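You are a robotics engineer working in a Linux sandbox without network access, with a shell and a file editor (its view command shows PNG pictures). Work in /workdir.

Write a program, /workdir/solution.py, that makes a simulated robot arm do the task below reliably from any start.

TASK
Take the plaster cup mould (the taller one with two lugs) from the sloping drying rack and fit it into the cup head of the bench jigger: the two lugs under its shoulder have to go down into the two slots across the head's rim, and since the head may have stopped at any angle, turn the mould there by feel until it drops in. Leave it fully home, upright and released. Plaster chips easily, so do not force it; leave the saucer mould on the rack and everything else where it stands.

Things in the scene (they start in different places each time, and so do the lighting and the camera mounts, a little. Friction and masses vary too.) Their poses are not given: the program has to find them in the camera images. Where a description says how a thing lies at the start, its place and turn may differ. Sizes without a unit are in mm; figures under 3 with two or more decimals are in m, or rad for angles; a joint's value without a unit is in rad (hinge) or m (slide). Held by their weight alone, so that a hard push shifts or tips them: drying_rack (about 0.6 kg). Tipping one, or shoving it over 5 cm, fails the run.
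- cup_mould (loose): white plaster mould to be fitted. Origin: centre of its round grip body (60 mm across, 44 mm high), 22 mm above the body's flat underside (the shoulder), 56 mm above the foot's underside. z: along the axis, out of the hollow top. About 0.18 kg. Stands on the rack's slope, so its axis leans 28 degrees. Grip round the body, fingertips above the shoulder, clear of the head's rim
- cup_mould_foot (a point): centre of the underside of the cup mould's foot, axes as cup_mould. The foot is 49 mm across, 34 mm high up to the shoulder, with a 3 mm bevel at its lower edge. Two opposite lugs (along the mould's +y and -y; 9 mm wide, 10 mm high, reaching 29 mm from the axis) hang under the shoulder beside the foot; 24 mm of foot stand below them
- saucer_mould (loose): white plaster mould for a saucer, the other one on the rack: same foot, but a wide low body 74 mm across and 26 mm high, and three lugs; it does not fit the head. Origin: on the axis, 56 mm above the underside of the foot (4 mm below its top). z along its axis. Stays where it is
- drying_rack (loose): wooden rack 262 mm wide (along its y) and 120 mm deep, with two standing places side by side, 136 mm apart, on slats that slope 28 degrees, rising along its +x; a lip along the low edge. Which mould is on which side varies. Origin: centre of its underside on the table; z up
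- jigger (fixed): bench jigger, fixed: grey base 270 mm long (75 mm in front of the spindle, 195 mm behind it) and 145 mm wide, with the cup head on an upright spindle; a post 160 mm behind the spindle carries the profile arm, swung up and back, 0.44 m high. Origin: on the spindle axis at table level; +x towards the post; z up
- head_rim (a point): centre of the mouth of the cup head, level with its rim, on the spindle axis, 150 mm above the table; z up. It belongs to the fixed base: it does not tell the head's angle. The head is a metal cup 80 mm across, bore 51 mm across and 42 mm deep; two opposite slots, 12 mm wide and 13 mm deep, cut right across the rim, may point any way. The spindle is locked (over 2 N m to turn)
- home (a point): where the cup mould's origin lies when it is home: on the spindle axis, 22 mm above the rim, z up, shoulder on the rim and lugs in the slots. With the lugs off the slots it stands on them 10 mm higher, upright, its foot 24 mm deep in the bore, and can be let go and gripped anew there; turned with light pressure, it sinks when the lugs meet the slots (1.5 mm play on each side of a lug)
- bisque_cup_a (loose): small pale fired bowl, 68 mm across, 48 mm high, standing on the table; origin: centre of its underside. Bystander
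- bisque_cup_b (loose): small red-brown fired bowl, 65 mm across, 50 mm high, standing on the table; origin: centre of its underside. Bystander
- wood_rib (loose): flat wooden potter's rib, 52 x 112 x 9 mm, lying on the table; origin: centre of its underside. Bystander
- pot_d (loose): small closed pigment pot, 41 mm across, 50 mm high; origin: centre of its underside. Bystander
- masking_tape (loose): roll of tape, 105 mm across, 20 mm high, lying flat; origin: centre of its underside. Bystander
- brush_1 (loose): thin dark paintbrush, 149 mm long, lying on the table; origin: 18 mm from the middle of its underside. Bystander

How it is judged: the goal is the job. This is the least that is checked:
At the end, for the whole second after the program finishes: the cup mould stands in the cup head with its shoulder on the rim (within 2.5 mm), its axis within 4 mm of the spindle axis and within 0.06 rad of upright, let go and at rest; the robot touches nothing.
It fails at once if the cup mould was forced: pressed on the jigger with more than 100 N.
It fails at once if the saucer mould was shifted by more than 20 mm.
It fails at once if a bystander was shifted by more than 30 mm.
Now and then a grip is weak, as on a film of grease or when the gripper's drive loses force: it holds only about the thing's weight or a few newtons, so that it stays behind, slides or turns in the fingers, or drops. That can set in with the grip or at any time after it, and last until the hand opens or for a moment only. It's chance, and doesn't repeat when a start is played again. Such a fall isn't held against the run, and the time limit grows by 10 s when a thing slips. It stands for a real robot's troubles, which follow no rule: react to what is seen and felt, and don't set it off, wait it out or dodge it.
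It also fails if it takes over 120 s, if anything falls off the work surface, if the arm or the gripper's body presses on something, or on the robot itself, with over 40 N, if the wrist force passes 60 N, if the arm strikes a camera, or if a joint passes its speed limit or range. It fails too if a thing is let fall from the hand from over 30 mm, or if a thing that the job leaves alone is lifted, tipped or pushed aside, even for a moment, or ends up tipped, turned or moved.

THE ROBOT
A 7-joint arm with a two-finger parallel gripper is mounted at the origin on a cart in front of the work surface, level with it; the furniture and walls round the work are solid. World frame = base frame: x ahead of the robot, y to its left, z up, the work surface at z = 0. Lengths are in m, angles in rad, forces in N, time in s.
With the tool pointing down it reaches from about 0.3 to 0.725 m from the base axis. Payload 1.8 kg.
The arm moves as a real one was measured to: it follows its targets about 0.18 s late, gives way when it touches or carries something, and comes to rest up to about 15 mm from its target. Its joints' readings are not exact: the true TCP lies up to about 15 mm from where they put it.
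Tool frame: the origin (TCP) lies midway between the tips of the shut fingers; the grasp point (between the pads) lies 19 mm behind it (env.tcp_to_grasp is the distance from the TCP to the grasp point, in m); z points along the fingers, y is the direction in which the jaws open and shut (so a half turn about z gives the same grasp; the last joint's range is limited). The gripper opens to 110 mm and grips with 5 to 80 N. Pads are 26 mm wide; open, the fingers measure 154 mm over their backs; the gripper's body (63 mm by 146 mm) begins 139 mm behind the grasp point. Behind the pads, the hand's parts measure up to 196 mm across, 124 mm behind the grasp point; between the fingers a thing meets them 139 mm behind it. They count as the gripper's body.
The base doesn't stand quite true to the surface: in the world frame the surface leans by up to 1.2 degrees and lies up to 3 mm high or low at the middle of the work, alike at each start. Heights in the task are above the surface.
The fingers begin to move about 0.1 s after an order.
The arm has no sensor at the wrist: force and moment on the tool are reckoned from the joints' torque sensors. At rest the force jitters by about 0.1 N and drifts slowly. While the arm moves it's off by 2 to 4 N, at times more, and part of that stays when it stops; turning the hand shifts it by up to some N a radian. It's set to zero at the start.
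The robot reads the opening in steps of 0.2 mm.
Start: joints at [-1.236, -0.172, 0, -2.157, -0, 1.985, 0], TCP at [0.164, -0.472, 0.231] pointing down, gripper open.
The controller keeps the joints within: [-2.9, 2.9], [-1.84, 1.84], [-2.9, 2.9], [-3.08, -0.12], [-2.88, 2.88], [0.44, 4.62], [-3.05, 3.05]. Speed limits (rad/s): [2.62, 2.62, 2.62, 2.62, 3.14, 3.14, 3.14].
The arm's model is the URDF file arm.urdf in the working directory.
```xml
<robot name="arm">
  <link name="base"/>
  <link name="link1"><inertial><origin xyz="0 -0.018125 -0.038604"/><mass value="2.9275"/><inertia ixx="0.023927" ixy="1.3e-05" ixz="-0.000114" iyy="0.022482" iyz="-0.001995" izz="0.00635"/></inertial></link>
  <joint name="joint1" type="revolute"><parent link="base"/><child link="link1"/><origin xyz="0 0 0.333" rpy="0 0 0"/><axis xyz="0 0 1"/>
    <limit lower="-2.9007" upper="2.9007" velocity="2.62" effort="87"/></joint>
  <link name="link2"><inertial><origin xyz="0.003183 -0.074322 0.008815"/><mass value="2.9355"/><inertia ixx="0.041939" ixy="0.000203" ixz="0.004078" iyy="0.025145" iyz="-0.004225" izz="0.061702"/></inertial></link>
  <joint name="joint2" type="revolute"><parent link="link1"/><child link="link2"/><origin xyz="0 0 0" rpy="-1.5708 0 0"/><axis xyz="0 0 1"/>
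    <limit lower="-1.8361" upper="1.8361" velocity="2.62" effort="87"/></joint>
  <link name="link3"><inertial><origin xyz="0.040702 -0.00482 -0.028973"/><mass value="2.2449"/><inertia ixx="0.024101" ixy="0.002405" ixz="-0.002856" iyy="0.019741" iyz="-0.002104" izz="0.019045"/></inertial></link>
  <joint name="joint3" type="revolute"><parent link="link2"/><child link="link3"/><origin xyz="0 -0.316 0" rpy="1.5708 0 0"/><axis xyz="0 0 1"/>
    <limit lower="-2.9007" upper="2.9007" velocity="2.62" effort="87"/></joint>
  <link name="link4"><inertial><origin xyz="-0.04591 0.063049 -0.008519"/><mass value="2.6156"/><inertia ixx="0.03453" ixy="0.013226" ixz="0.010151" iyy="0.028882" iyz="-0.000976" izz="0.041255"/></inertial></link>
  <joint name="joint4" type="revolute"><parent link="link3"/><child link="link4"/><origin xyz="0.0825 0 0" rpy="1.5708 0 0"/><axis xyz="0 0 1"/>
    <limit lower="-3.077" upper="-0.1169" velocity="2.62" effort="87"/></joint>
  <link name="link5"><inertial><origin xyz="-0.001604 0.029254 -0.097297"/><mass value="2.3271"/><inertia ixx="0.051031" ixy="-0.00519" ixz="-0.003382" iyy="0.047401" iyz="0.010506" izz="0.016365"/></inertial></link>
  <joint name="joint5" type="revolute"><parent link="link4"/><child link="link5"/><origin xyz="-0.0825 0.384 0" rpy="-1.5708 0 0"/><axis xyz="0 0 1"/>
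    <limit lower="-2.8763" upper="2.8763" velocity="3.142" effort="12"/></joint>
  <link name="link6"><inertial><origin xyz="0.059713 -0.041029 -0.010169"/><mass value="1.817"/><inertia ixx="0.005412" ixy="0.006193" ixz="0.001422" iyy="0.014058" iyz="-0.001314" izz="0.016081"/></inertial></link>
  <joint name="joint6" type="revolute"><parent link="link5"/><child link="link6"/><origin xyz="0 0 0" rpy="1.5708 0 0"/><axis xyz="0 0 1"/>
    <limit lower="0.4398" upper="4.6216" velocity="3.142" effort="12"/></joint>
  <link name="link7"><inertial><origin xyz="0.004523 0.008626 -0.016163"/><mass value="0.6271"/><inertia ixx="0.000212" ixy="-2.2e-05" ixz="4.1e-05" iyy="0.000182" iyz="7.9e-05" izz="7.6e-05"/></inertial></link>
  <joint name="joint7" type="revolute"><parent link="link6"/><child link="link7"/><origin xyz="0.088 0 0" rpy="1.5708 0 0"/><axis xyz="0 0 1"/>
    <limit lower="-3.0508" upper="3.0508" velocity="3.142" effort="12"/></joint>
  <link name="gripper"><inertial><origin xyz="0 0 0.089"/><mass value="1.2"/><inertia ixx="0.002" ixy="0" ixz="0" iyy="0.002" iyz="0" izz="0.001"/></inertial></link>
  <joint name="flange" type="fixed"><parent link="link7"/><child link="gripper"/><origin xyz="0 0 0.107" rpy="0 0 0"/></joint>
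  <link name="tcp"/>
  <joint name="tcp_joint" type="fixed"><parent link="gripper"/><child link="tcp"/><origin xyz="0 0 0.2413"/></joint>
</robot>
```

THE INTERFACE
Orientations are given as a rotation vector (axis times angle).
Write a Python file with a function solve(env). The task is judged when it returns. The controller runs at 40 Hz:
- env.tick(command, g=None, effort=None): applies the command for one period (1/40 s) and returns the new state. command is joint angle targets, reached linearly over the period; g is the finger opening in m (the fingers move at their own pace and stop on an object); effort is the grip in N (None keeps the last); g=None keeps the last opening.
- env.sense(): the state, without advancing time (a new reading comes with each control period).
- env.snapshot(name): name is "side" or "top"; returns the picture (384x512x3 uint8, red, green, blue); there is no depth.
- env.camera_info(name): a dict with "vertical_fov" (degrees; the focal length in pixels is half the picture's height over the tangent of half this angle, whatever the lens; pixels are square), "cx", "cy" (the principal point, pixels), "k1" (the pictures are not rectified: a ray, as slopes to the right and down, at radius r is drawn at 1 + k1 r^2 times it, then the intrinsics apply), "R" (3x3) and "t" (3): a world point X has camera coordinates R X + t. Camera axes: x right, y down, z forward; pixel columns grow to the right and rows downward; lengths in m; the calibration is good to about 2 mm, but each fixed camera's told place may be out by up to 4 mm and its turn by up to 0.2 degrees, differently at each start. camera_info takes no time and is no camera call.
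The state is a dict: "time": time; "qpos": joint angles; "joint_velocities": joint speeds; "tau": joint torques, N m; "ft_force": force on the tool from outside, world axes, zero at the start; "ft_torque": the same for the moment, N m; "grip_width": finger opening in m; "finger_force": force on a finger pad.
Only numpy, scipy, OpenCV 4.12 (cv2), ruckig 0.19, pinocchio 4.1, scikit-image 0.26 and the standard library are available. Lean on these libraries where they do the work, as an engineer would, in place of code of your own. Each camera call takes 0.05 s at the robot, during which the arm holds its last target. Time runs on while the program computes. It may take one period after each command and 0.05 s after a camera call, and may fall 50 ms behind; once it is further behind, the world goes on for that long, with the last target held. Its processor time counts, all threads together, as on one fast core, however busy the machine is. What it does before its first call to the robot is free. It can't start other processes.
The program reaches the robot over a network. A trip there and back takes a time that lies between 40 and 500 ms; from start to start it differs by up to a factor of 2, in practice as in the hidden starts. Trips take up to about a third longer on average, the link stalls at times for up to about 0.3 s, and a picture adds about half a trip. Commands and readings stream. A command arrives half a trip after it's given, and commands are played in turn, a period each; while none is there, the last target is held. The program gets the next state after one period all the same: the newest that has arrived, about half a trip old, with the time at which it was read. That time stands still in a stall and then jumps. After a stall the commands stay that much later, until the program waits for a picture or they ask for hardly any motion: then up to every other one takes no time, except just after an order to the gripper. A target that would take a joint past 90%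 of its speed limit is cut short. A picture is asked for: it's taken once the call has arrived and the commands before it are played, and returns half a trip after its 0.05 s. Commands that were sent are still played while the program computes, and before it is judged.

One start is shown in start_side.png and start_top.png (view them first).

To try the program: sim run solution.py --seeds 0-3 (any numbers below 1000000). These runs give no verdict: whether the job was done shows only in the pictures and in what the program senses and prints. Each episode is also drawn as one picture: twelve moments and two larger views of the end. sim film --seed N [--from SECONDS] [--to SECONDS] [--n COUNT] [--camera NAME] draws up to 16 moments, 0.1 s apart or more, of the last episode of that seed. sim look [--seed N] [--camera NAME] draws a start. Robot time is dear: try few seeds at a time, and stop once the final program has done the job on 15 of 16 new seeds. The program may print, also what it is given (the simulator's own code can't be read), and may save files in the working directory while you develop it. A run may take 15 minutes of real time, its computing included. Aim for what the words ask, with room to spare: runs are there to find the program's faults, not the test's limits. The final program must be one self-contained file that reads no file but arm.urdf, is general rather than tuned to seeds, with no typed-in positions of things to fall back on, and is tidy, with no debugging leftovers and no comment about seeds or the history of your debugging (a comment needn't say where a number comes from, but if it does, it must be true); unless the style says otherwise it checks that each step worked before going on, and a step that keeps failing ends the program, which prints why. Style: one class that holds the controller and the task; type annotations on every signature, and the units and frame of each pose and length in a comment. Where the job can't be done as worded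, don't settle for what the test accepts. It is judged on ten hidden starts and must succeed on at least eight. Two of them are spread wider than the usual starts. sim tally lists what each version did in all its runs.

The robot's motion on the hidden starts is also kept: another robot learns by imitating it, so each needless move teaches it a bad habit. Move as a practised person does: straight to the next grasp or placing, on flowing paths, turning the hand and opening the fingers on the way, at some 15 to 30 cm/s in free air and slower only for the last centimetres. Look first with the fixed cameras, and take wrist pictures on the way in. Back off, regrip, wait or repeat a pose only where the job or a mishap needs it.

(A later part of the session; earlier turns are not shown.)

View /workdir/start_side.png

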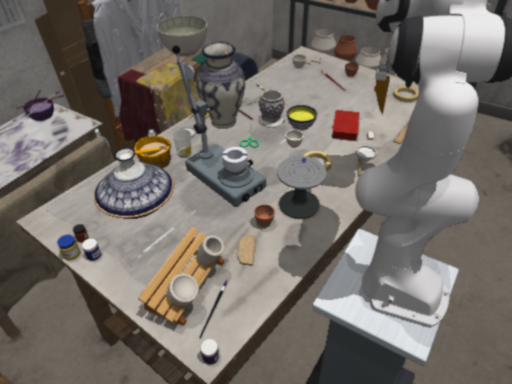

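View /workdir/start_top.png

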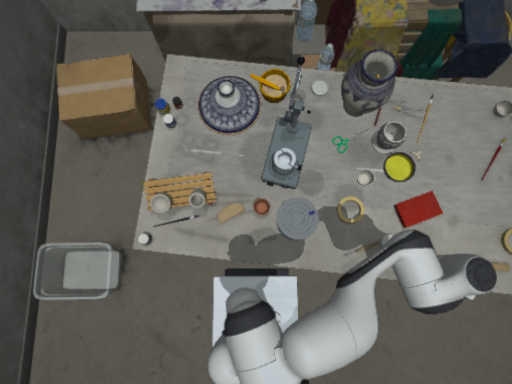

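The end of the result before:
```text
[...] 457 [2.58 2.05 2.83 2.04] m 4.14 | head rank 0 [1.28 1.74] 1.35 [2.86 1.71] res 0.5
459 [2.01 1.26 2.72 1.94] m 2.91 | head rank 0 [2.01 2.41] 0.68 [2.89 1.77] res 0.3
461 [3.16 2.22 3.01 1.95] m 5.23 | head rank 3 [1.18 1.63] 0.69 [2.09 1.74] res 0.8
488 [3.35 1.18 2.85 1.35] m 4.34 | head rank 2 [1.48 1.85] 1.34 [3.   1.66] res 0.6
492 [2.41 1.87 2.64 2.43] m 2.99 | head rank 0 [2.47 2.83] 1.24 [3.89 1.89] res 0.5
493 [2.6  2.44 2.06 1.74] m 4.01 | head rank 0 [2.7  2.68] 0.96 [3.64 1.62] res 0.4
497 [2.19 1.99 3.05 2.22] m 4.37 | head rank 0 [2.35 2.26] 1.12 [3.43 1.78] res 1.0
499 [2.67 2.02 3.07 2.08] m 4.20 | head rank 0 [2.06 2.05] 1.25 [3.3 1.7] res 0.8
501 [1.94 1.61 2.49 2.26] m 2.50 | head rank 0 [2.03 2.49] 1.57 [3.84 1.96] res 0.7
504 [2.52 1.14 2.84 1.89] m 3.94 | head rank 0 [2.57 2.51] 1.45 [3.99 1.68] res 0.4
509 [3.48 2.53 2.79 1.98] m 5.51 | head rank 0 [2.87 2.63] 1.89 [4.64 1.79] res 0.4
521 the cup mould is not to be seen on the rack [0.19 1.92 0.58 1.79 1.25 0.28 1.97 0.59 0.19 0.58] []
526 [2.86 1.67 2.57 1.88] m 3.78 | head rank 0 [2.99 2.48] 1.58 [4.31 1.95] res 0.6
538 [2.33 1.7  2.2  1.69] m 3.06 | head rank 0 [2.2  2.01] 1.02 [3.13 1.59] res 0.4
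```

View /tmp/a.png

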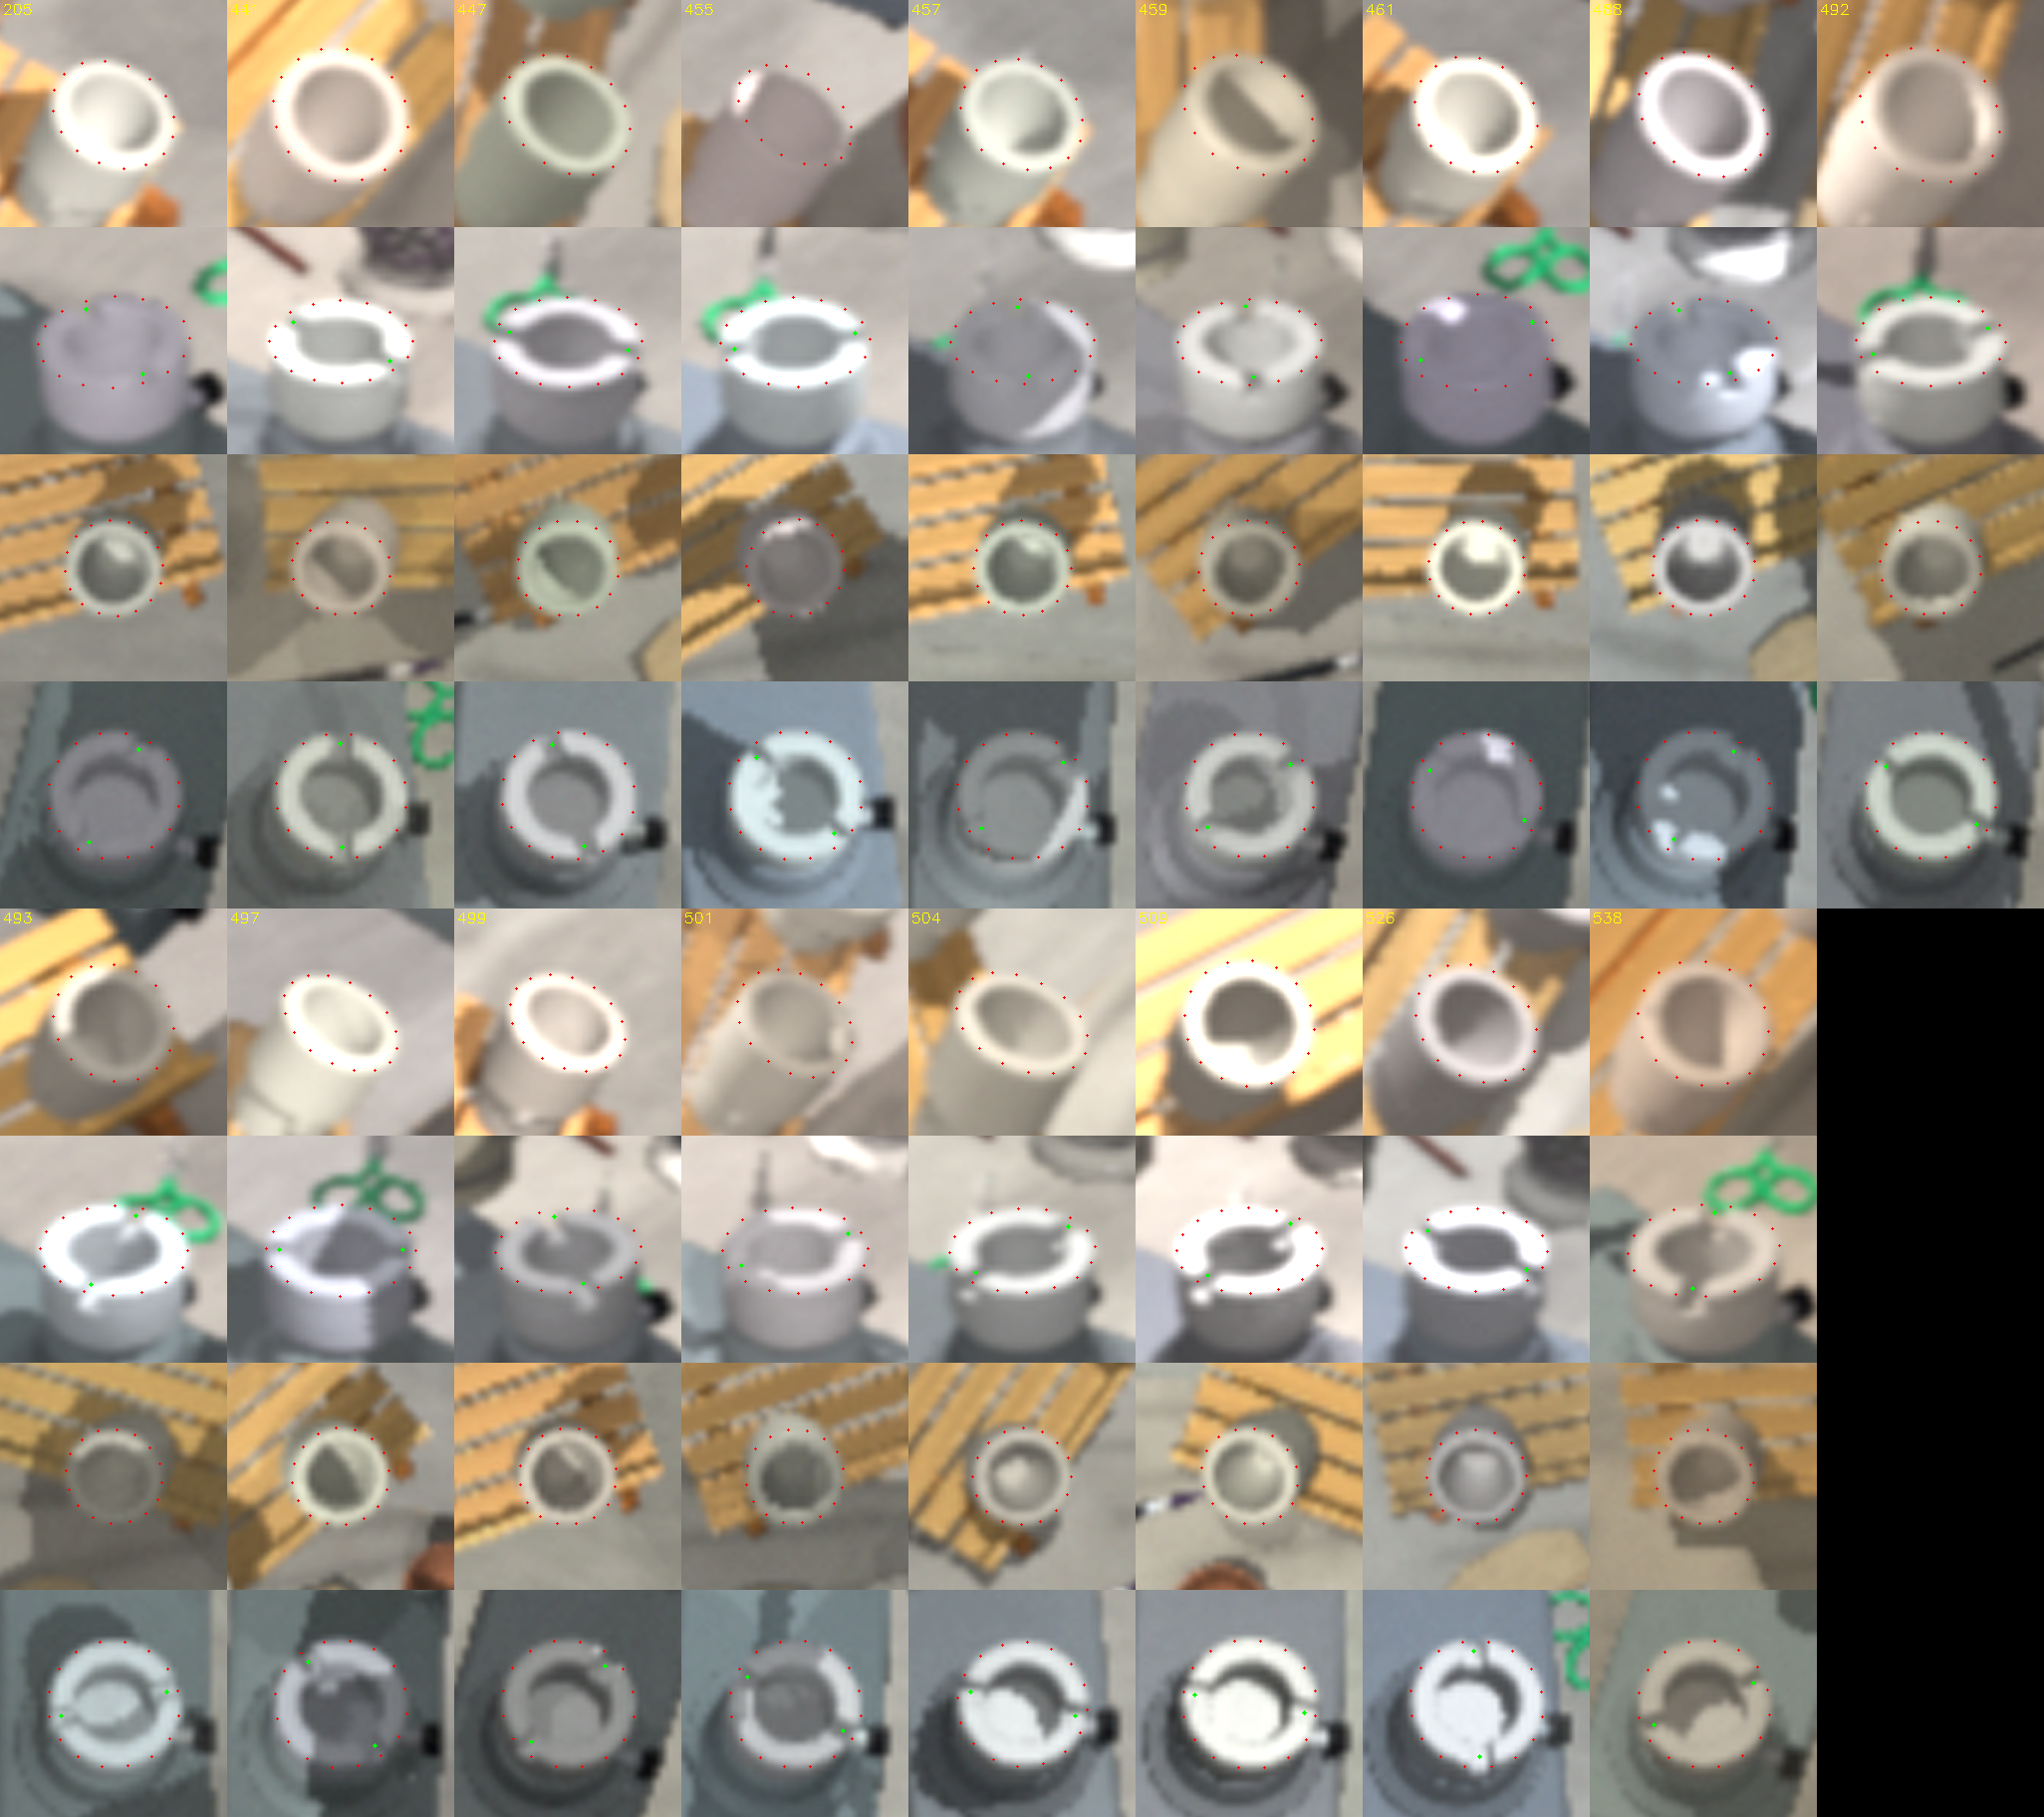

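```bash
cd /workdir && cat > /tmp/t19.py <<'E'
import sys;sys.path[:0]=['/workdir/dev']
from starts import *
np.set_printoptions(precision=2,suppress=True,linewidth=200)
A=starts();O=[]
for k,d in A.items():
    f,p=make(d);o,y=f.spot_rack(p['top']);r=f.find_rack(p)
    g=np.array([[x,yy,.083+(x-.054)*.53] for x in np.linspace(.02,.05,8) for yy in np.linspace(-.11,.11,20)]);c=f.sample(p['top']+4,f.project('top',g@r.rotation.T+r.translation))
    b=f.sample(p['top']+4,f.project('top',(g*[1,1,0]+[.1,0,0])@r.rotation.T+r.translation))
    O.append([k,*o[:2],y*57.3,np.median((c[:,1]-c[:,2])/(c[:,0]-c[:,2])),np.median(c[:,2]/c[:,0]),np.median(b[:,2]/b[:,0])])
O=np.array(O);print(O[O[:,4].argsort()][[0,1,2,-4,-3,-2,-1]]);print(O[O[:,0]==521]);print(O.min(0),O.max(0))
f,p=make(A[521]);red,green,blue=cv2.split(p['top']+4);hue=(green-blue)/np.maximum(red-blue,1)
wood=np.clip((0.75-blue/red)/0.15,0,1)*np.clip((0.33-np.abs(hue-0.55))/0.1,0,1)
cv2.imwrite('/tmp/a.png',cv2.resize(np.hstack([A[521]['top'][80:300,100:350,::-1],np.repeat(wood[80:300,100:350,None]*255,3,2).astype('uint8')]),None,fx=3,fy=3))
E
python /tmp/t19.py
```

View /tmp/a.png

```text
[[  0.     0.6    0.15  12.     0.52   0.52   0.94]
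 [112.     0.45   0.28  12.     0.53   0.48   0.92]
 [307.     0.48   0.22  18.     0.53   0.48   0.91]
 [108.     0.45   0.12   6.     0.66   0.5    0.96]
 [488.     0.44   0.17  18.     0.66   0.57   1.02]
 [  8.     0.55   0.24  30.     0.69   0.52   1.05]
 [339.     0.48   0.17  36.     0.78   0.56   0.98]]
[[521.     0.8    0.47 162.01   0.59   0.36   0.93]]
[0.   0.43 0.03 0.   0.52 0.36 0.8 ] [538.     0.8    0.47 354.03   0.78   0.57   1.06]
```

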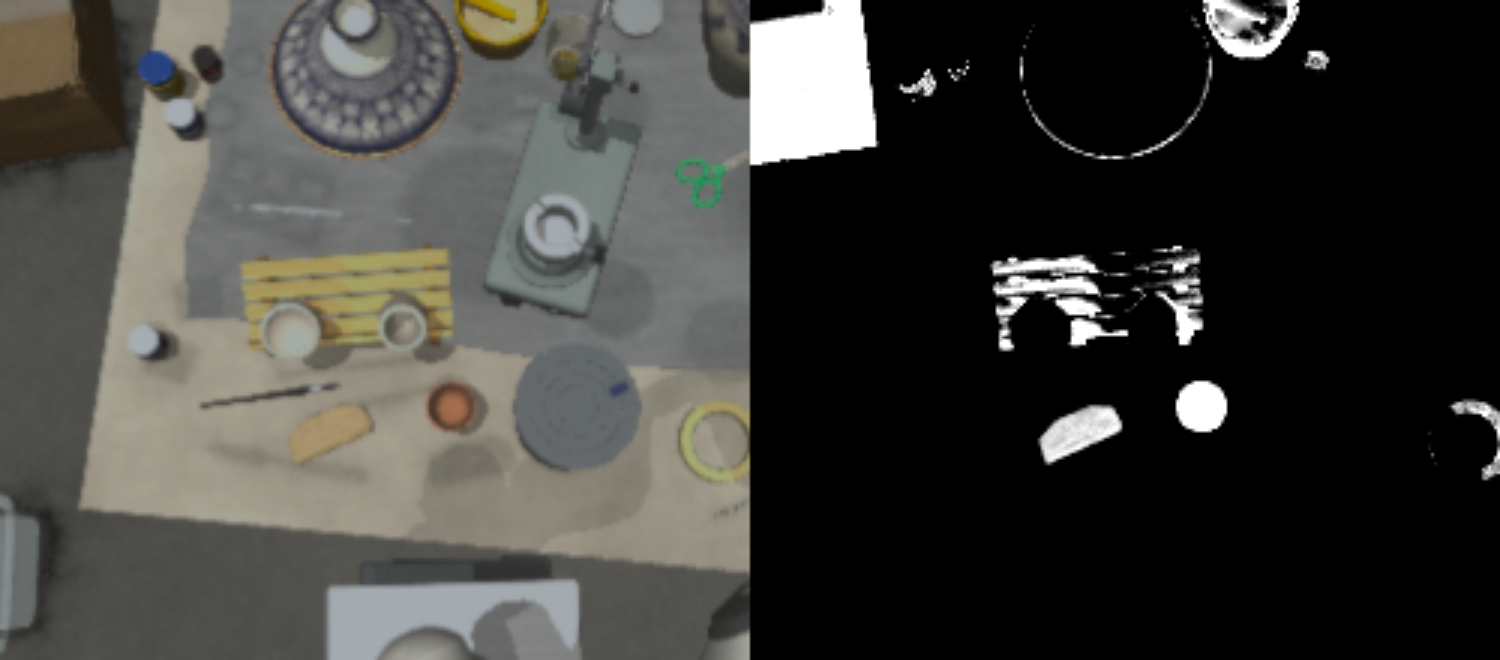

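```bash
cd /workdir && cat > /tmp/e.py <<'E'
import sys;sys.path[:0]=['/workdir/dev']
from ed import *
between("        red, green, blue = cv2.split(picture + 4)","        cell = 0.008",'''        wood = np.clip((self.warmth(picture) - 0.25) / 0.15, 0, 1)
''')
rep('''            response = cv2.filter2D(view, -1, kernel.astype(np.float32), borderType=cv2.BORDER_CONSTANT)
''','''            response = reachable * cv2.filter2D(view, -1, kernel.astype(np.float32), borderType=cv2.BORDER_CONSTANT)
''')
rep('''        offsets = np.stack(np.mgrid[-22:23, -22:23], axis=-1) * cell
        matches = []''','''        offsets = np.stack(np.mgrid[-22:23, -22:23], axis=-1) * cell
        reachable, matches = self.in_reach(grid), []''')
rep('''        distance = np.linalg.norm(grid[..., :2], axis=-1)
        response *= (REACH[0] < distance) & (distance < REACH[1])
        return [grid[tuple(peak)] for peak in peak_local_max(response, 8, num_peaks=8, exclude_border=False)]''',
'''        peaks = peak_local_max(response * self.in_reach(grid), min_distance=8, num_peaks=10, exclude_border=False)
        return [grid[row, column] for row, column in peaks]''')
rep('''    def hand(self''','''    @staticmethod
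    def in_reach(points: Array) -> Array:
        """Which points (world frame, m) lie at a distance from the base's axis at which the arm can work."""
        distance = np.linalg.norm(points[..., :2], axis=-1)
        return (REACH[0] < distance) & (distance < REACH[1])

    def hand(self''')
rep("between which the head is looked for","between which things are looked for")
rep("def base_score(self, picture: Array, head: Array) -> float:\n        \"\"\"How well a top picture shows the edges of the jigger's base, at any yaw, under a head (world frame, m).\"\"\"",
'''def base_score(self, picture: Array, head: Array, shift: Array) -> float:
        """How well a top picture shows the jigger's base under a head (world frame, m) seen at a shift (px)."""''')
rep('''            across = self.edge_strength(picture, pixels, normals, 3.0)
            along = self.edge_strength(picture, pixels, normals[''','''            across = self.edge_strength(picture, pixels + shift, normals, 3.0)
            along = self.edge_strength(picture, pixels + shift, normals[''')
rep('self.base_score(pictures["top"], place)','self.base_score(pictures["top"], place, fits["top"][0])')
rep("quality < 2.0","quality < 1.9")
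save()
E
python /tmp/e.py; awk 'length>120' solution.py
cat > /tmp/t20.py <<'E'
import sys;sys.path[:0]=['/workdir/dev']
from starts import *
np.set_printoptions(precision=2,suppress=True,linewidth=200)
A=starts();O=[];of=cv2.filter2D
for k,d in A.items():
    f,p=make(d);R=[]
    def ff(*a,**kw):R.append(of(*a,**kw));return R[-1]
    cv2.filter2D=ff;o,y=f.spot_rack(p['top']);cv2.filter2D=of
    g=f.plan_view('top',p['top'],.065,.008)[1];R=np.array(R)*f.in_reach(g);far=np.linalg.norm((g-o)[...,:2],axis=-1)>.08;i=int(round(y*57.3/6))
    r=f.find_rack(p);O.append([k,R.max(),R[:,far].max(),R.max()-R[:,far].max(),R.max()-R[[(i+j)%60 for j in range(15,46)]].max(),1e3*np.linalg.norm(r.translation-o),f.wrap(np.arctan2(r.rotation[1,0],r.rotation[0,0])-y,2*np.pi)])
O=np.array(O);print('k best far margin flipmargin shift turn');print(O[O[:,3].argsort()[:3]]);print(O[O[:,4].argsort()[:3]]);print(O.min(0),O.max(0),np.median(O,0),sep='\n')
E
python /tmp/t20.py; sed -i 's/if k<400 and k!=205:continue/pass/; s/^while len/T=T[:9]\nwhile len/' dev/hard.py; python dev/hard.py > /tmp/h.txt; wc -l /tmp/h.txt; grep -v 'head rank' /tmp/h.txt; sort -t m -k2 -n /tmp/h.txt | head -4; echo; sed 's/.*\] \([0-9.]*\) \[\(.*\)\] res/\2 \1/' /tmp/h.txt | sort -n | head -5;  sed 's/.*\] \([0-9.]*\) \[\(.*\)\] res/\2 \1/' /tmp/h.txt | sort -k2 -n | tail -3; grep -E '^(521|461|459)' /tmp/h.txt
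```

```text
k best far margin flipmargin shift turn
[[334.     0.62   0.37   0.25   0.18  12.85  -0.02]
 [110.     0.64   0.38   0.26   0.21   8.86  -0.05]
 [ 16.     0.65   0.39   0.26   0.2    1.01   0.  ]]
[[334.     0.62   0.37   0.25   0.18  12.85  -0.02]
 [499.     0.65   0.37   0.27   0.18   1.09   0.08]
 [ 19.     0.65   0.36   0.29   0.19   5.72   0.04]]
[ 0.    0.62  0.35  0.25  0.18  1.01 -0.06]
[538.     0.76   0.42   0.38   0.33  12.92   0.08]
[117.     0.68   0.37   0.3    0.22   7.16   0.01]
77 /tmp/h.txt
307 [1.9  1.37 1.71 1.48] m 1.79 | head rank 0 [1.81 1.81] 1.28 [3.08 1.59] res 0.5
117 [1.26 1.43 2.2  1.51] m 1.82 | head rank 0 [2.29 2.4 ] 0.96 [3.31 1.8 ] res 0.1
11 [1.75 1.89 2.54 2.16] m 2.32 | head rank 0 [2.29 2.54] 1.18 [3.59 2.03] res 0.4
20 [2.21 1.91 2.34 1.54] m 2.37 | head rank 0 [2.64 2.43] 1.28 [3.81 1.76] res 0.2

2.41 1.51 1.08 0.7
2.78 1.66 1.38 0.8
2.87 1.95 1.21 0.6
3.07 2.09 0.86 0.3
3.08 1.59 1.28 0.5
3.43 2.12 0.81 0.4
3.68 2.18 1.03 0.9
3.72 2.26 1.03 1.0
459 [2.01 1.26 2.72 1.94] m 2.91 | head rank 0 [2.01 2.41] 1.04 [3.25 1.8 ] res 0.3
461 [3.16 2.22 3.01 1.95] m 5.23 | head rank 3 [1.18 1.63] 1.38 [2.78 1.66] res 0.8
521 [2.87 2.32 2.98 2.05] m 4.98 | head rank 0 [2.8 2.4] 0.95 [3.55 1.79] res 0.5
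```

```bash
cd /workdir && sed -i 's/if quality < 0.3:/if quality < 0.45:/' solution.py && cat > /tmp/t21.py <<'E'
import sys;sys.path[:0]=['/workdir/dev']
from ana import *
np.set_printoptions(precision=1)
d=rd(sys.argv[1]);M=d['marks'];T=[]
for j,m in enumerate(M):
  if m['tag']!='aim':continue
  f=S.MouldFitter(Env(d));f.estimate=m['est'];f.grasp_joints=m['gj'];f.mould_axes=m['turn'];f.state=m['st'];B=f.upright(f.facing());print('dq',1e3*(f.estimate['joints']-S.READING_ERROR),'jaw yaw rel',(f.hand().rotation[:,1]@B))
  g=lambda q:1e3*((f.hand(q)*f.held()).act(S.SOLE*S.Z)-f.estimate['head'])@B
  for l in d['log'][m['i']+25:M[j+1]['i']:5]:print('  ',g(l['ref']),g(l['qpos']),l['ft_force']@B)
  p=[p for p in d['pics'] if p['cam']=='side' and p['i']<=m['i']][-1];P=f.hand()*f.held();u=f.project('side',P.translation);im=cv2.convertScaleAbs(crop(p['im'],u,40,7),alpha=1.3)
  for o,Q,c in((f.mould_outline(P),P,(255,0,0)),(f.finger_outline(),f.hand(),(0,255,0))):
    for x in f.trace('side',o,Q.rotation,Q.translation)[0]:cv2.circle(im,tuple(np.round((x-u)*7+280).astype(int).tolist()),1,c,-1)
  T.append(im)
cv2.imwrite('/tmp/a.png',np.hstack(T)[...,::-1])
E
python /tmp/t21.py fd_119
```

View /tmp/a.png

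```bash
cd /workdir && python - <<'E'
import cv2,numpy as np
im=cv2.imread('/workdir/pics/film_95_206.png');T=[]
for i in range(3,11):
    r,c=divmod(i,4);T.append(cv2.resize(im[r*225+25:r*225+125,c*300+100:c*300+165],None,fx=3.7,fy=3.7,interpolation=cv2.INTER_CUBIC))
cv2.imwrite('/tmp/b.png',cv2.convertScaleAbs(np.hstack(T),alpha=1.4))
E
```

View /tmp/b.png

```text
dq [ 0.6 -0.   0.4  0.  -0.4 -0.2  0. ] jaw yaw rel [ 0.6 -0.8 -0. ]
   [-2.9  1.  20.2] [ 8.6  4.7 38.1] [-5.2  0.6 -2.2]
   [-4.  -0.  10.1] [ 6.   4.8 34.8] [-4.7  0.8 -1.4]
   [-4.1 -0.   3.6] [ 2.1  4.  27.3] [-2.3  2.3 -1.4]
   [-4.  -0.  -2.1] [-1.4  3.2 17.9] [-4.7  3.7 -2.2]
   [-2.5  0.  -6.8] [-5.   4.8  6.5] [-4.5  0.1 -2.2]
   [ 1.1 -0.  -9.5] [-5.4  2.9  1.7] [-5.2  1.8 -2.6]
   [  4.5  -0.  -12.6] [-4.3  0.9 -1.4] [-6.7  2.1  1.8]
   [  4.9   0.  -17.5] [-3.  -0.6 -1.9] [-6.7  1.9  1.3]
   [  3.7   0.  -22.2] [-0.1 -1.3 -3.5] [-5.5  1.2 -0.9]
   [  2.    0.  -25.5] [ 2.7 -3.5 -4.3] [-7.1  1.2  5.5]
   [  0.6   0.  -27.4] [ 2.2 -4.4 -4.7] [-4.5  2.9  7. ]
   [  0.   0. -28.] [ 2.5 -4.  -5.4] [-5.1  2.2  6.7]
   [ -0.  -0. -28.] [ 2.6 -4.4 -6.2] [-6.1  3.6  7.6]
   [ -0.  -0. -28.] [ 2.6 -4.8 -6.5] [-5.9  4.4  7.6]
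dq [ 0.7  0.3  0.4 -0.  -0.4 -0.1  0. ] jaw yaw rel [ 0.6 -0.8 -0. ]
   [-5.5  0.1 30.4] [ 3.6  0.4 47. ] [-2.5  3.6 -2.5]
   [-7.5  0.  19.8] [ 1.2  1.1 41.8] [-3.2  2.7 -1.7]
   [-8.  -0.   9.8] [-2.   1.5 35.5] [-3.1  2.7 -1.1]
   [-8.1 -0.   3.3] [-5.1  1.9 28.1] [-5.2  1.5 -1. ]
   [-8.1 -0.  -2.3] [-7.8  1.8 17.2] [-4.8  3.2 -3.3]
   [-6.4  0.  -6.9] [-9.5  3.5  6.5] [-5.7  2.7 -3.6]
   [-2.8 -0.  -9.6] [-8.3  2.6  1.3] [-5.4  1.7 -1.9]
   [  0.6  -0.  -12.8] [-7.5  0.1 -1.6] [-4.2  0.7  2.1]
   [  0.8   0.  -17.7] [-6.6 -1.3 -2.1] [-4.9  1.6  3.7]
   [ -0.3   0.  -22.4] [-3.5 -2.  -2.6] [-6.   1.6  0.8]
   [ -2.1   0.  -25.6] [-0.8 -3.2 -4.9] [-6.   2.7  7.6]
   [ -3.5  -0.  -27.4] [-0.7 -4.5 -5.3] [-6.3  4.4  8.7]
   [ -4.  -0. -28.] [-0.6 -4.9 -6.1] [-5.   1.8  6.3]
   [ -4.  -0. -28.] [-0.4 -5.1 -6.4] [-4.6  2.4  6.5]
   [ -4.  -0. -28.] [-0.2 -5.  -6.3] [-5.3  1.1  8.8]
dq [ 0.7  0.3  0.4  0.  -0.4 -0.1  0. ] jaw yaw rel [ 0.6 -0.8 -0. ]
   [-3.5 -3.6 30.2] [ 4.1  0.5 46.6] [-2.6  2.3 -0.6]
   [-4.7 -4.7 19.6] [ 2.4 -0.8 42.1] [-3.5  1.6 -0.3]
   [-5.  -5.   9.6] [-0.2 -1.6 35.7] [-1.9  2.2 -1.6]
   [-5.1 -5.   3.2] [-2.7 -2.2 27.8] [-4.6  2.5 -0.1]
   [-5.1 -5.  -2.4] [-4.7 -3.3 17.8] [-6.9  3.  -1.9]
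   [-3.3 -5.  -7. ] [-6.4 -1.7  6.3] [-5.1  3.8 -2.6]
   [ 0.3 -5.  -9.7] [-5.4 -2.4  1.3] [-6.2  3.1 -0.4]
   [  3.6  -5.  -12.8] [-3.8 -3.9 -3.8] [-4.2  2.8 -1.4]
   [  3.8  -5.  -17.8] [-2.7 -5.3 -6.5] [-5.5  1.  -1.6]
   [  2.6  -5.  -22.4] [ 0.5 -5.2 -8.5] [-4.7  1.1 -2.1]
   [  0.8  -5.  -25.7] [  0.6  -5.5 -12.3] [-5.9  2.3 -1.2]
   [ -0.5  -5.  -27.4] [  0.1  -6.  -17.9] [-5.4  2.8 -0.9]
   [ -1.  -5. -28.] [  0.   -5.  -24.2] [-3.6  1.1 -3.1]
   [ -1.  -5. -28.] [  0.2  -4.9 -25.6] [-5.4  2.2 -1.8]
   [ -1.  -5. -28.] [  0.3  -4.8 -26. ] [-5.2  3.2  0.8]
   [ -1.  -5. -28.] [  0.4  -4.7 -25.9] [-4.9  2.5  0.4]
   [ -1.  -5. -28.] [  0.3  -4.8 -25.9] [-4.7  2.7  0.3]
   [ -1.  -5. -28.] [  0.3  -4.8 -25.9] [-4.6  2.7  0.5]
   [ -1.  -5. -28.] [  0.3  -4.7 -25.9] [-4.9  3.1  2. ]
```

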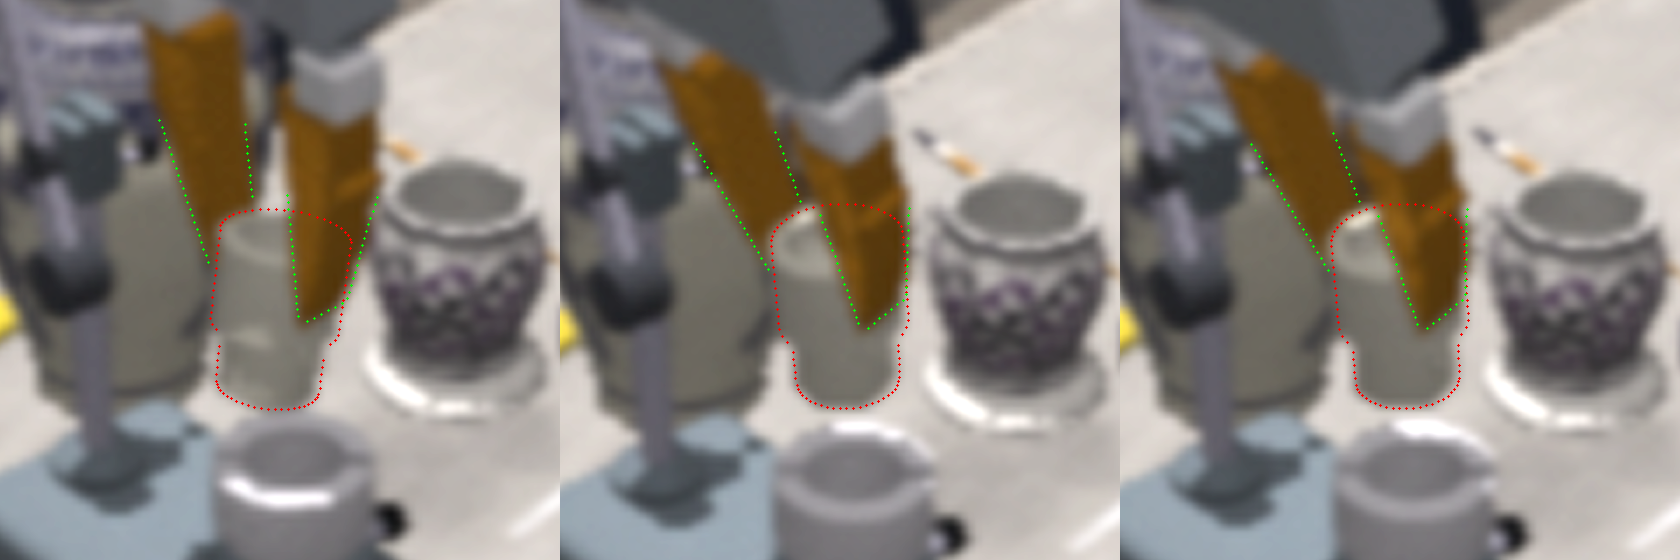

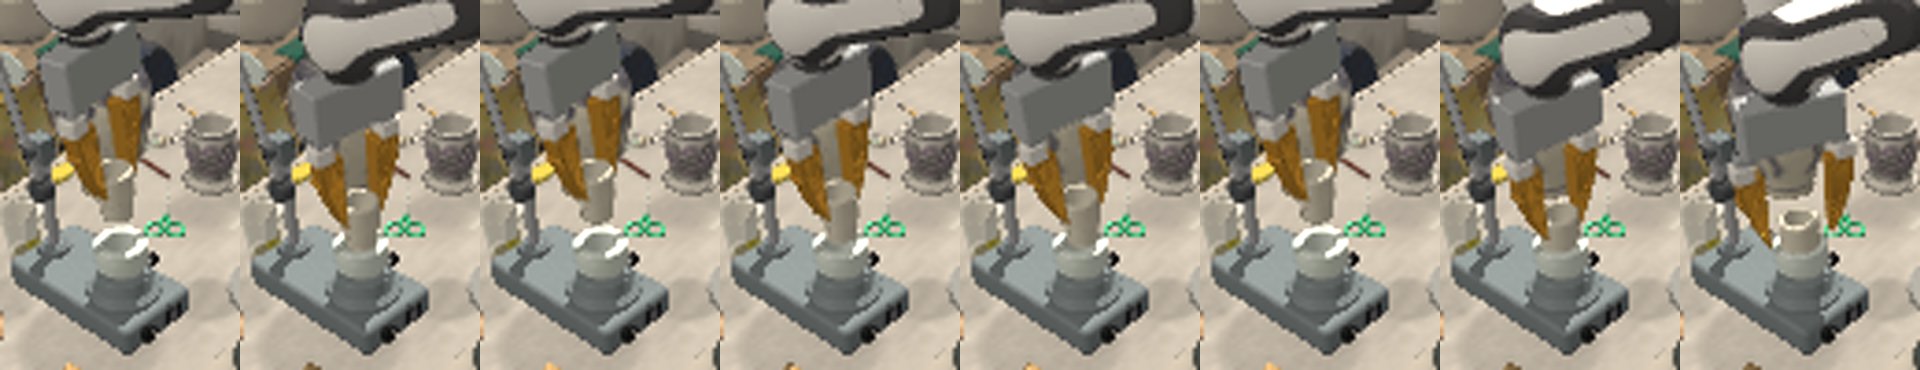

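```bash
cd /workdir && cat > dev/entry.py <<'E'
import sys;sys.path[:0]=['/workdir/dev']
from ana import *
import glob,os
np.set_printoptions(precision=1);O=[]
for n in [os.path.basename(x)[:-4] for x in sorted(glob.glob(sys.argv[1] if sys.argv[1:] else 'data/[vf][345sld]_*.pkl'))]:
  d=rd(n);M=d['marks']
  for j,m in enumerate(M):
    if m['tag']!='aim':continue
    f=S.MouldFitter(Env(d));f.estimate=m['est'];f.grasp_joints=m['gj'];f.mould_axes=m['turn'];f.state=m['st'];B=f.upright(f.facing())
    g=lambda q:1e3*((f.hand(q)*f.held()).act(S.SOLE*S.Z)-f.estimate['head'])@B
    e=[x for x in M[j+1:] if x['tag'] in('turn','back_off','regrip')][0];L=d['log'][m['i']:e['i']];P=np.array([g(l['qpos']) for l in L])
    rel=[x for x in M[j+1:] if x['tag']=='release'][0]
    a=[P[np.argmax(P[:,2]<z)][:2] for z in(20,10,3,-3)];y0=f.hand().rotation[:,1]@B;y1=f.hand(L[-1]['qpos']).rotation[:,1]@B
    Q=np.array([l['ref'] for l in L]);rev=[k+1 for k in range(7) if min(np.diff(Q[:55,k]).clip(0).sum(),-np.diff(Q[:55,k]).clip(None,0).sum())>.002]
    print(n.ljust(7),*a,'end',P[-1],'home',g(rel['st']['qpos']),'yaw %.2f %.2f'%(np.arctan(y0[0]/y0[1]),np.arctan(y1[0]/y1[1])),rev,e['tag']);O.append(np.r_[a[2],a[3],g(rel['st']['qpos'])])
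    break
O=np.array(O);print(O.mean(0),O.std(0))
E
python dev/entry.py
```

```text
fd_119  [-1.4  3.2] [-4.3  5. ] [-5.6  3.3] [-0.1 -1.3] end [ 2.6 -4.9 -6.5] home [  0.1  11.6 -40.5] yaw -0.70 -1.30 [2, 4, 7] back_off
fl_117  [-2.1 -2.5] [-3.2 -1.7] [-2.9 -1.7] [-2.5 -1.8] end [  1.5  -2.4 -24.9] home [ -0.6  -1.6 -35.8] yaw 0.70 0.73 [1, 2, 3, 4, 7] turn
fs_116  [-2.2 -1.5] [-2.9 -0.4] [-2.9 -0.2] [-2.9 -0.6] end [  1.3  -1.2 -23.4] home [  0.8   0.  -38.2] yaw -0.70 -0.87 [1, 4, 5, 7] turn
v3_100  [-2.2 -2.1] [-3.1 -1.5] [-3.  -1.5] [-2.3 -1.8] end [  1.7  -1.8 -21.6] home [  0.3  -0.4 -31.8] yaw 0.70 0.80 [1, 2, 3, 4, 5, 7] turn
v3_101  [-2. -1.] [-3.  -0.2] [-2.8 -0.3] [-2.5 -0.4] end [  1.2  -0.6 -24.2] home [  0.2   0.4 -34.5] yaw -0.11 -0.11 [1, 2, 3, 4, 5, 7] turn
v3_102  [-1.2 -0.7] [-2.   0.5] [-2.2  0.9] [-2.   0.8] end [  1.3   0.7 -21.9] home [ -1.1   3.7 -31.8] yaw -0.70 -1.16 [1, 3, 4, 7] turn
v3_103  [-1.9 -1.1] [-2.4 -0.7] [-2.2 -0.7] [-1.6 -0.8] end [  1.7  -2.8 -24. ] home [  1.   -2.9 -34.3] yaw 0.70 0.74 [1, 2, 4, 7] turn
v3_104  [-0.6 -0.5] [-1.8  0.3] [-1.7  0.5] [-2.2 -0.3] end [  1.2  -0.5 -24.2] home [  0.1   0.1 -34.8] yaw -0.14 -0.14 [1, 2, 3, 4, 5, 7] turn
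v3_105  [-2.5 -0.8] [-2.6 -0.7] [-2.5 -0.7] [-2.4 -0.6] end [  1.5  -1.  -24.2] home [  0.9  -0.6 -34.5] yaw -0.38 -0.38 [1, 2, 3, 4, 5, 7] turn
v3_106  [-1.  -0.9] [-2.1  0. ] [-2.9 -0.5] [-2.8 -0.6] end [  1.   -0.6 -23.4] home [  0.6  -0.1 -33.8] yaw 0.60 0.60 [1, 2, 4, 5, 7] turn
v3_107  [-1.3 -0.1] [-2.3  1. ] [-1.7  1. ] [-1.7  0.4] end [  1.3   0.1 -24.4] home [ -0.4   0.6 -35. ] yaw -0.70 -0.74 [1, 2, 3, 4, 5, 7] turn
v3_108  [-0.5 -1. ] [-1.8 -0. ] [-1.6  0.3] [-1.8 -0.5] end [  1.8  -0.9 -22. ] home [  1.5   0.2 -31.8] yaw -0.20 -0.19 [1, 2, 3, 4, 5, 7] turn
v3_109  [-2.  -0.1] [-3.5  0.8] [-2.9  0.5] [-2.4 -0.3] end [  1.5  -0.4 -22.8] home [ -0.3  -1.5 -33.4] yaw -0.70 -0.84 [1, 2, 3, 4, 5, 7] turn
v3_110  [-1.5 -0.7] [-2.5  0.1] [-2.2  0. ] [-2.  -0.3] end [  1.3  -1.5 -24.7] home [  0.8  -1.2 -35.1] yaw 0.14 0.14 [1, 2, 3, 4, 7] turn
v3_111  [-0.7 -1.8] [-2.5 -1.3] [-2.6 -0.9] [-0.6  0.1] end [  0.9  -0.2 -22.3] home [ -0.2   1.  -32.4] yaw 0.70 1.20 [1, 3, 4] turn
v4_112  [-1.3 -1. ] [-2.9 -0.6] [-2.6 -0.9] [-2.3 -1. ] end [  1.1  -1.  -22.9] home [  0.5  -0.2 -33.2] yaw 0.49 0.50 [1, 3, 4] turn
v4_113  [-2.5 -0.9] [-3.4  0.4] [-2.7 -0.1] [-2.3 -0.3] end [  0.3  -1.4 -23.8] home [ -1.2  -1.6 -34.4] yaw -0.59 -0.59 [2, 4] turn
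v4_114  [-2.1 -0.5] [-2.9  0.2] [-3.   0.1] [ 2.1 -0.2] end [  2.5  -0.9 -20.1] home [  0.8  -0.6 -30.5] yaw -0.70 -1.12 [1, 4, 7] turn
v4_115  [-1.9 -1.5] [-2.7 -0.8] [-2.3 -1.1] [-1.9 -1.3] end [  1.9  -1.1 -22.8] home [  1.6  -0.5 -33.2] yaw 0.35 0.35 [1, 2, 4] turn
v5_206  [-2.7 -1.6] [-4.1 -0.5] [-3.8 -0.7] [-3.1 -1.1] end [  1.2  -0.8 -23.2] home [  0.   -0.3 -33.1] yaw 0.70 0.97 [1, 2, 4] turn
v5_307  [-2.1 -1.7] [-2.9 -1. ] [-2.7 -0.8] [-2.4 -0.9] end [  1.   -0.7 -24.4] home [ -0.4   0.5 -34.9] yaw -0.06 -0.06 [1, 3, 4, 5, 7] turn
v5_343  [-0.4 -0.8] [-1.7 -0.4] [-2.3 -0.9] [-1.9 -1.1] end [  1.1  -0.3 -22. ] home [ -0.9   1.7 -34.9] yaw 0.13 0.13 [1, 2, 3, 4, 5, 7] turn
v5_359  [-2.1 -1.6] [-3.1 -1. ] [-2.9 -0.9] [-1.8 -1.8] end [  1.8  -1.7 -23.8] home [  2.6  -2.1 -34.3] yaw 0.70 0.84 [1, 3, 4] turn
[ -2.7  -0.2  -1.9  -0.7   0.3   0.3 -34.2] [0.8 1.  1.1 0.7 0.9 2.8 2.1]
```

```bash
cd /workdir && python - <<'E'
import cv2,numpy as np
T=[]
for n,I in(('95',(3,5,8,4,6,7,9)),('97',(5,6,7,8))):
  im=cv2.imread(f'/workdir/pics/film_{n}_206.png')
  for i in I:
    r,c=divmod(i,4);T.append(cv2.resize(im[r*225+45:r*225+105,c*300+112:c*300+152],None,fx=8,fy=8,interpolation=cv2.INTER_CUBIC))
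T.append(T[0]*0)
cv2.imwrite('/tmp/b.png',cv2.convertScaleAbs(np.vstack([np.hstack(T[:6]),np.hstack(T[6:])]),alpha=1.4))
E
grep -n "def \|spiral\|ledge" dev/solution_v3.py | sed -n '55,90p'
```

View /tmp/b.png

```text
605:        def score(slips: Array) -> Array:
618:            def shown(point: Array = point) -> Array:
623:    def height_in_head(self, picture: Array) -> float | None:
631:        def score(offsets: Array) -> Array:
641:    def gripping(self) -> bool:
645:    def close(self) -> bool:
652:    def let_go(self) -> None:
658:    def grasp_pose(self, pitch: float) -> pin.SE3:
664:    def over_head(self, yaw: float, height: float, ahead: float = 0.0, lean: float = 0.0) -> pin.SE3:
674:    def facing(self) -> float:
679:    def route(self, goal: Array) -> list[Array]:
689:    def survey(self) -> Step:
698:    def pick(self) -> Step:
716:    def carry(self) -> Step:
728:    def insert(self) -> Step:
759:    def seen_in_head(self, height: float) -> None:
765:    def regrip(self) -> Step:
776:    def turn(self) -> Step:
783:        def turned(angle: float, origin: Array) -> pin.SE3:
786:        def caught() -> bool:
813:    def release(self) -> Step | None:
823:    def recover(self) -> Step | None:
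842:    def run(self) -> None:
852:    def mark(self, tag: str) -> None:
856:def solve(env: Any) -> None:
```

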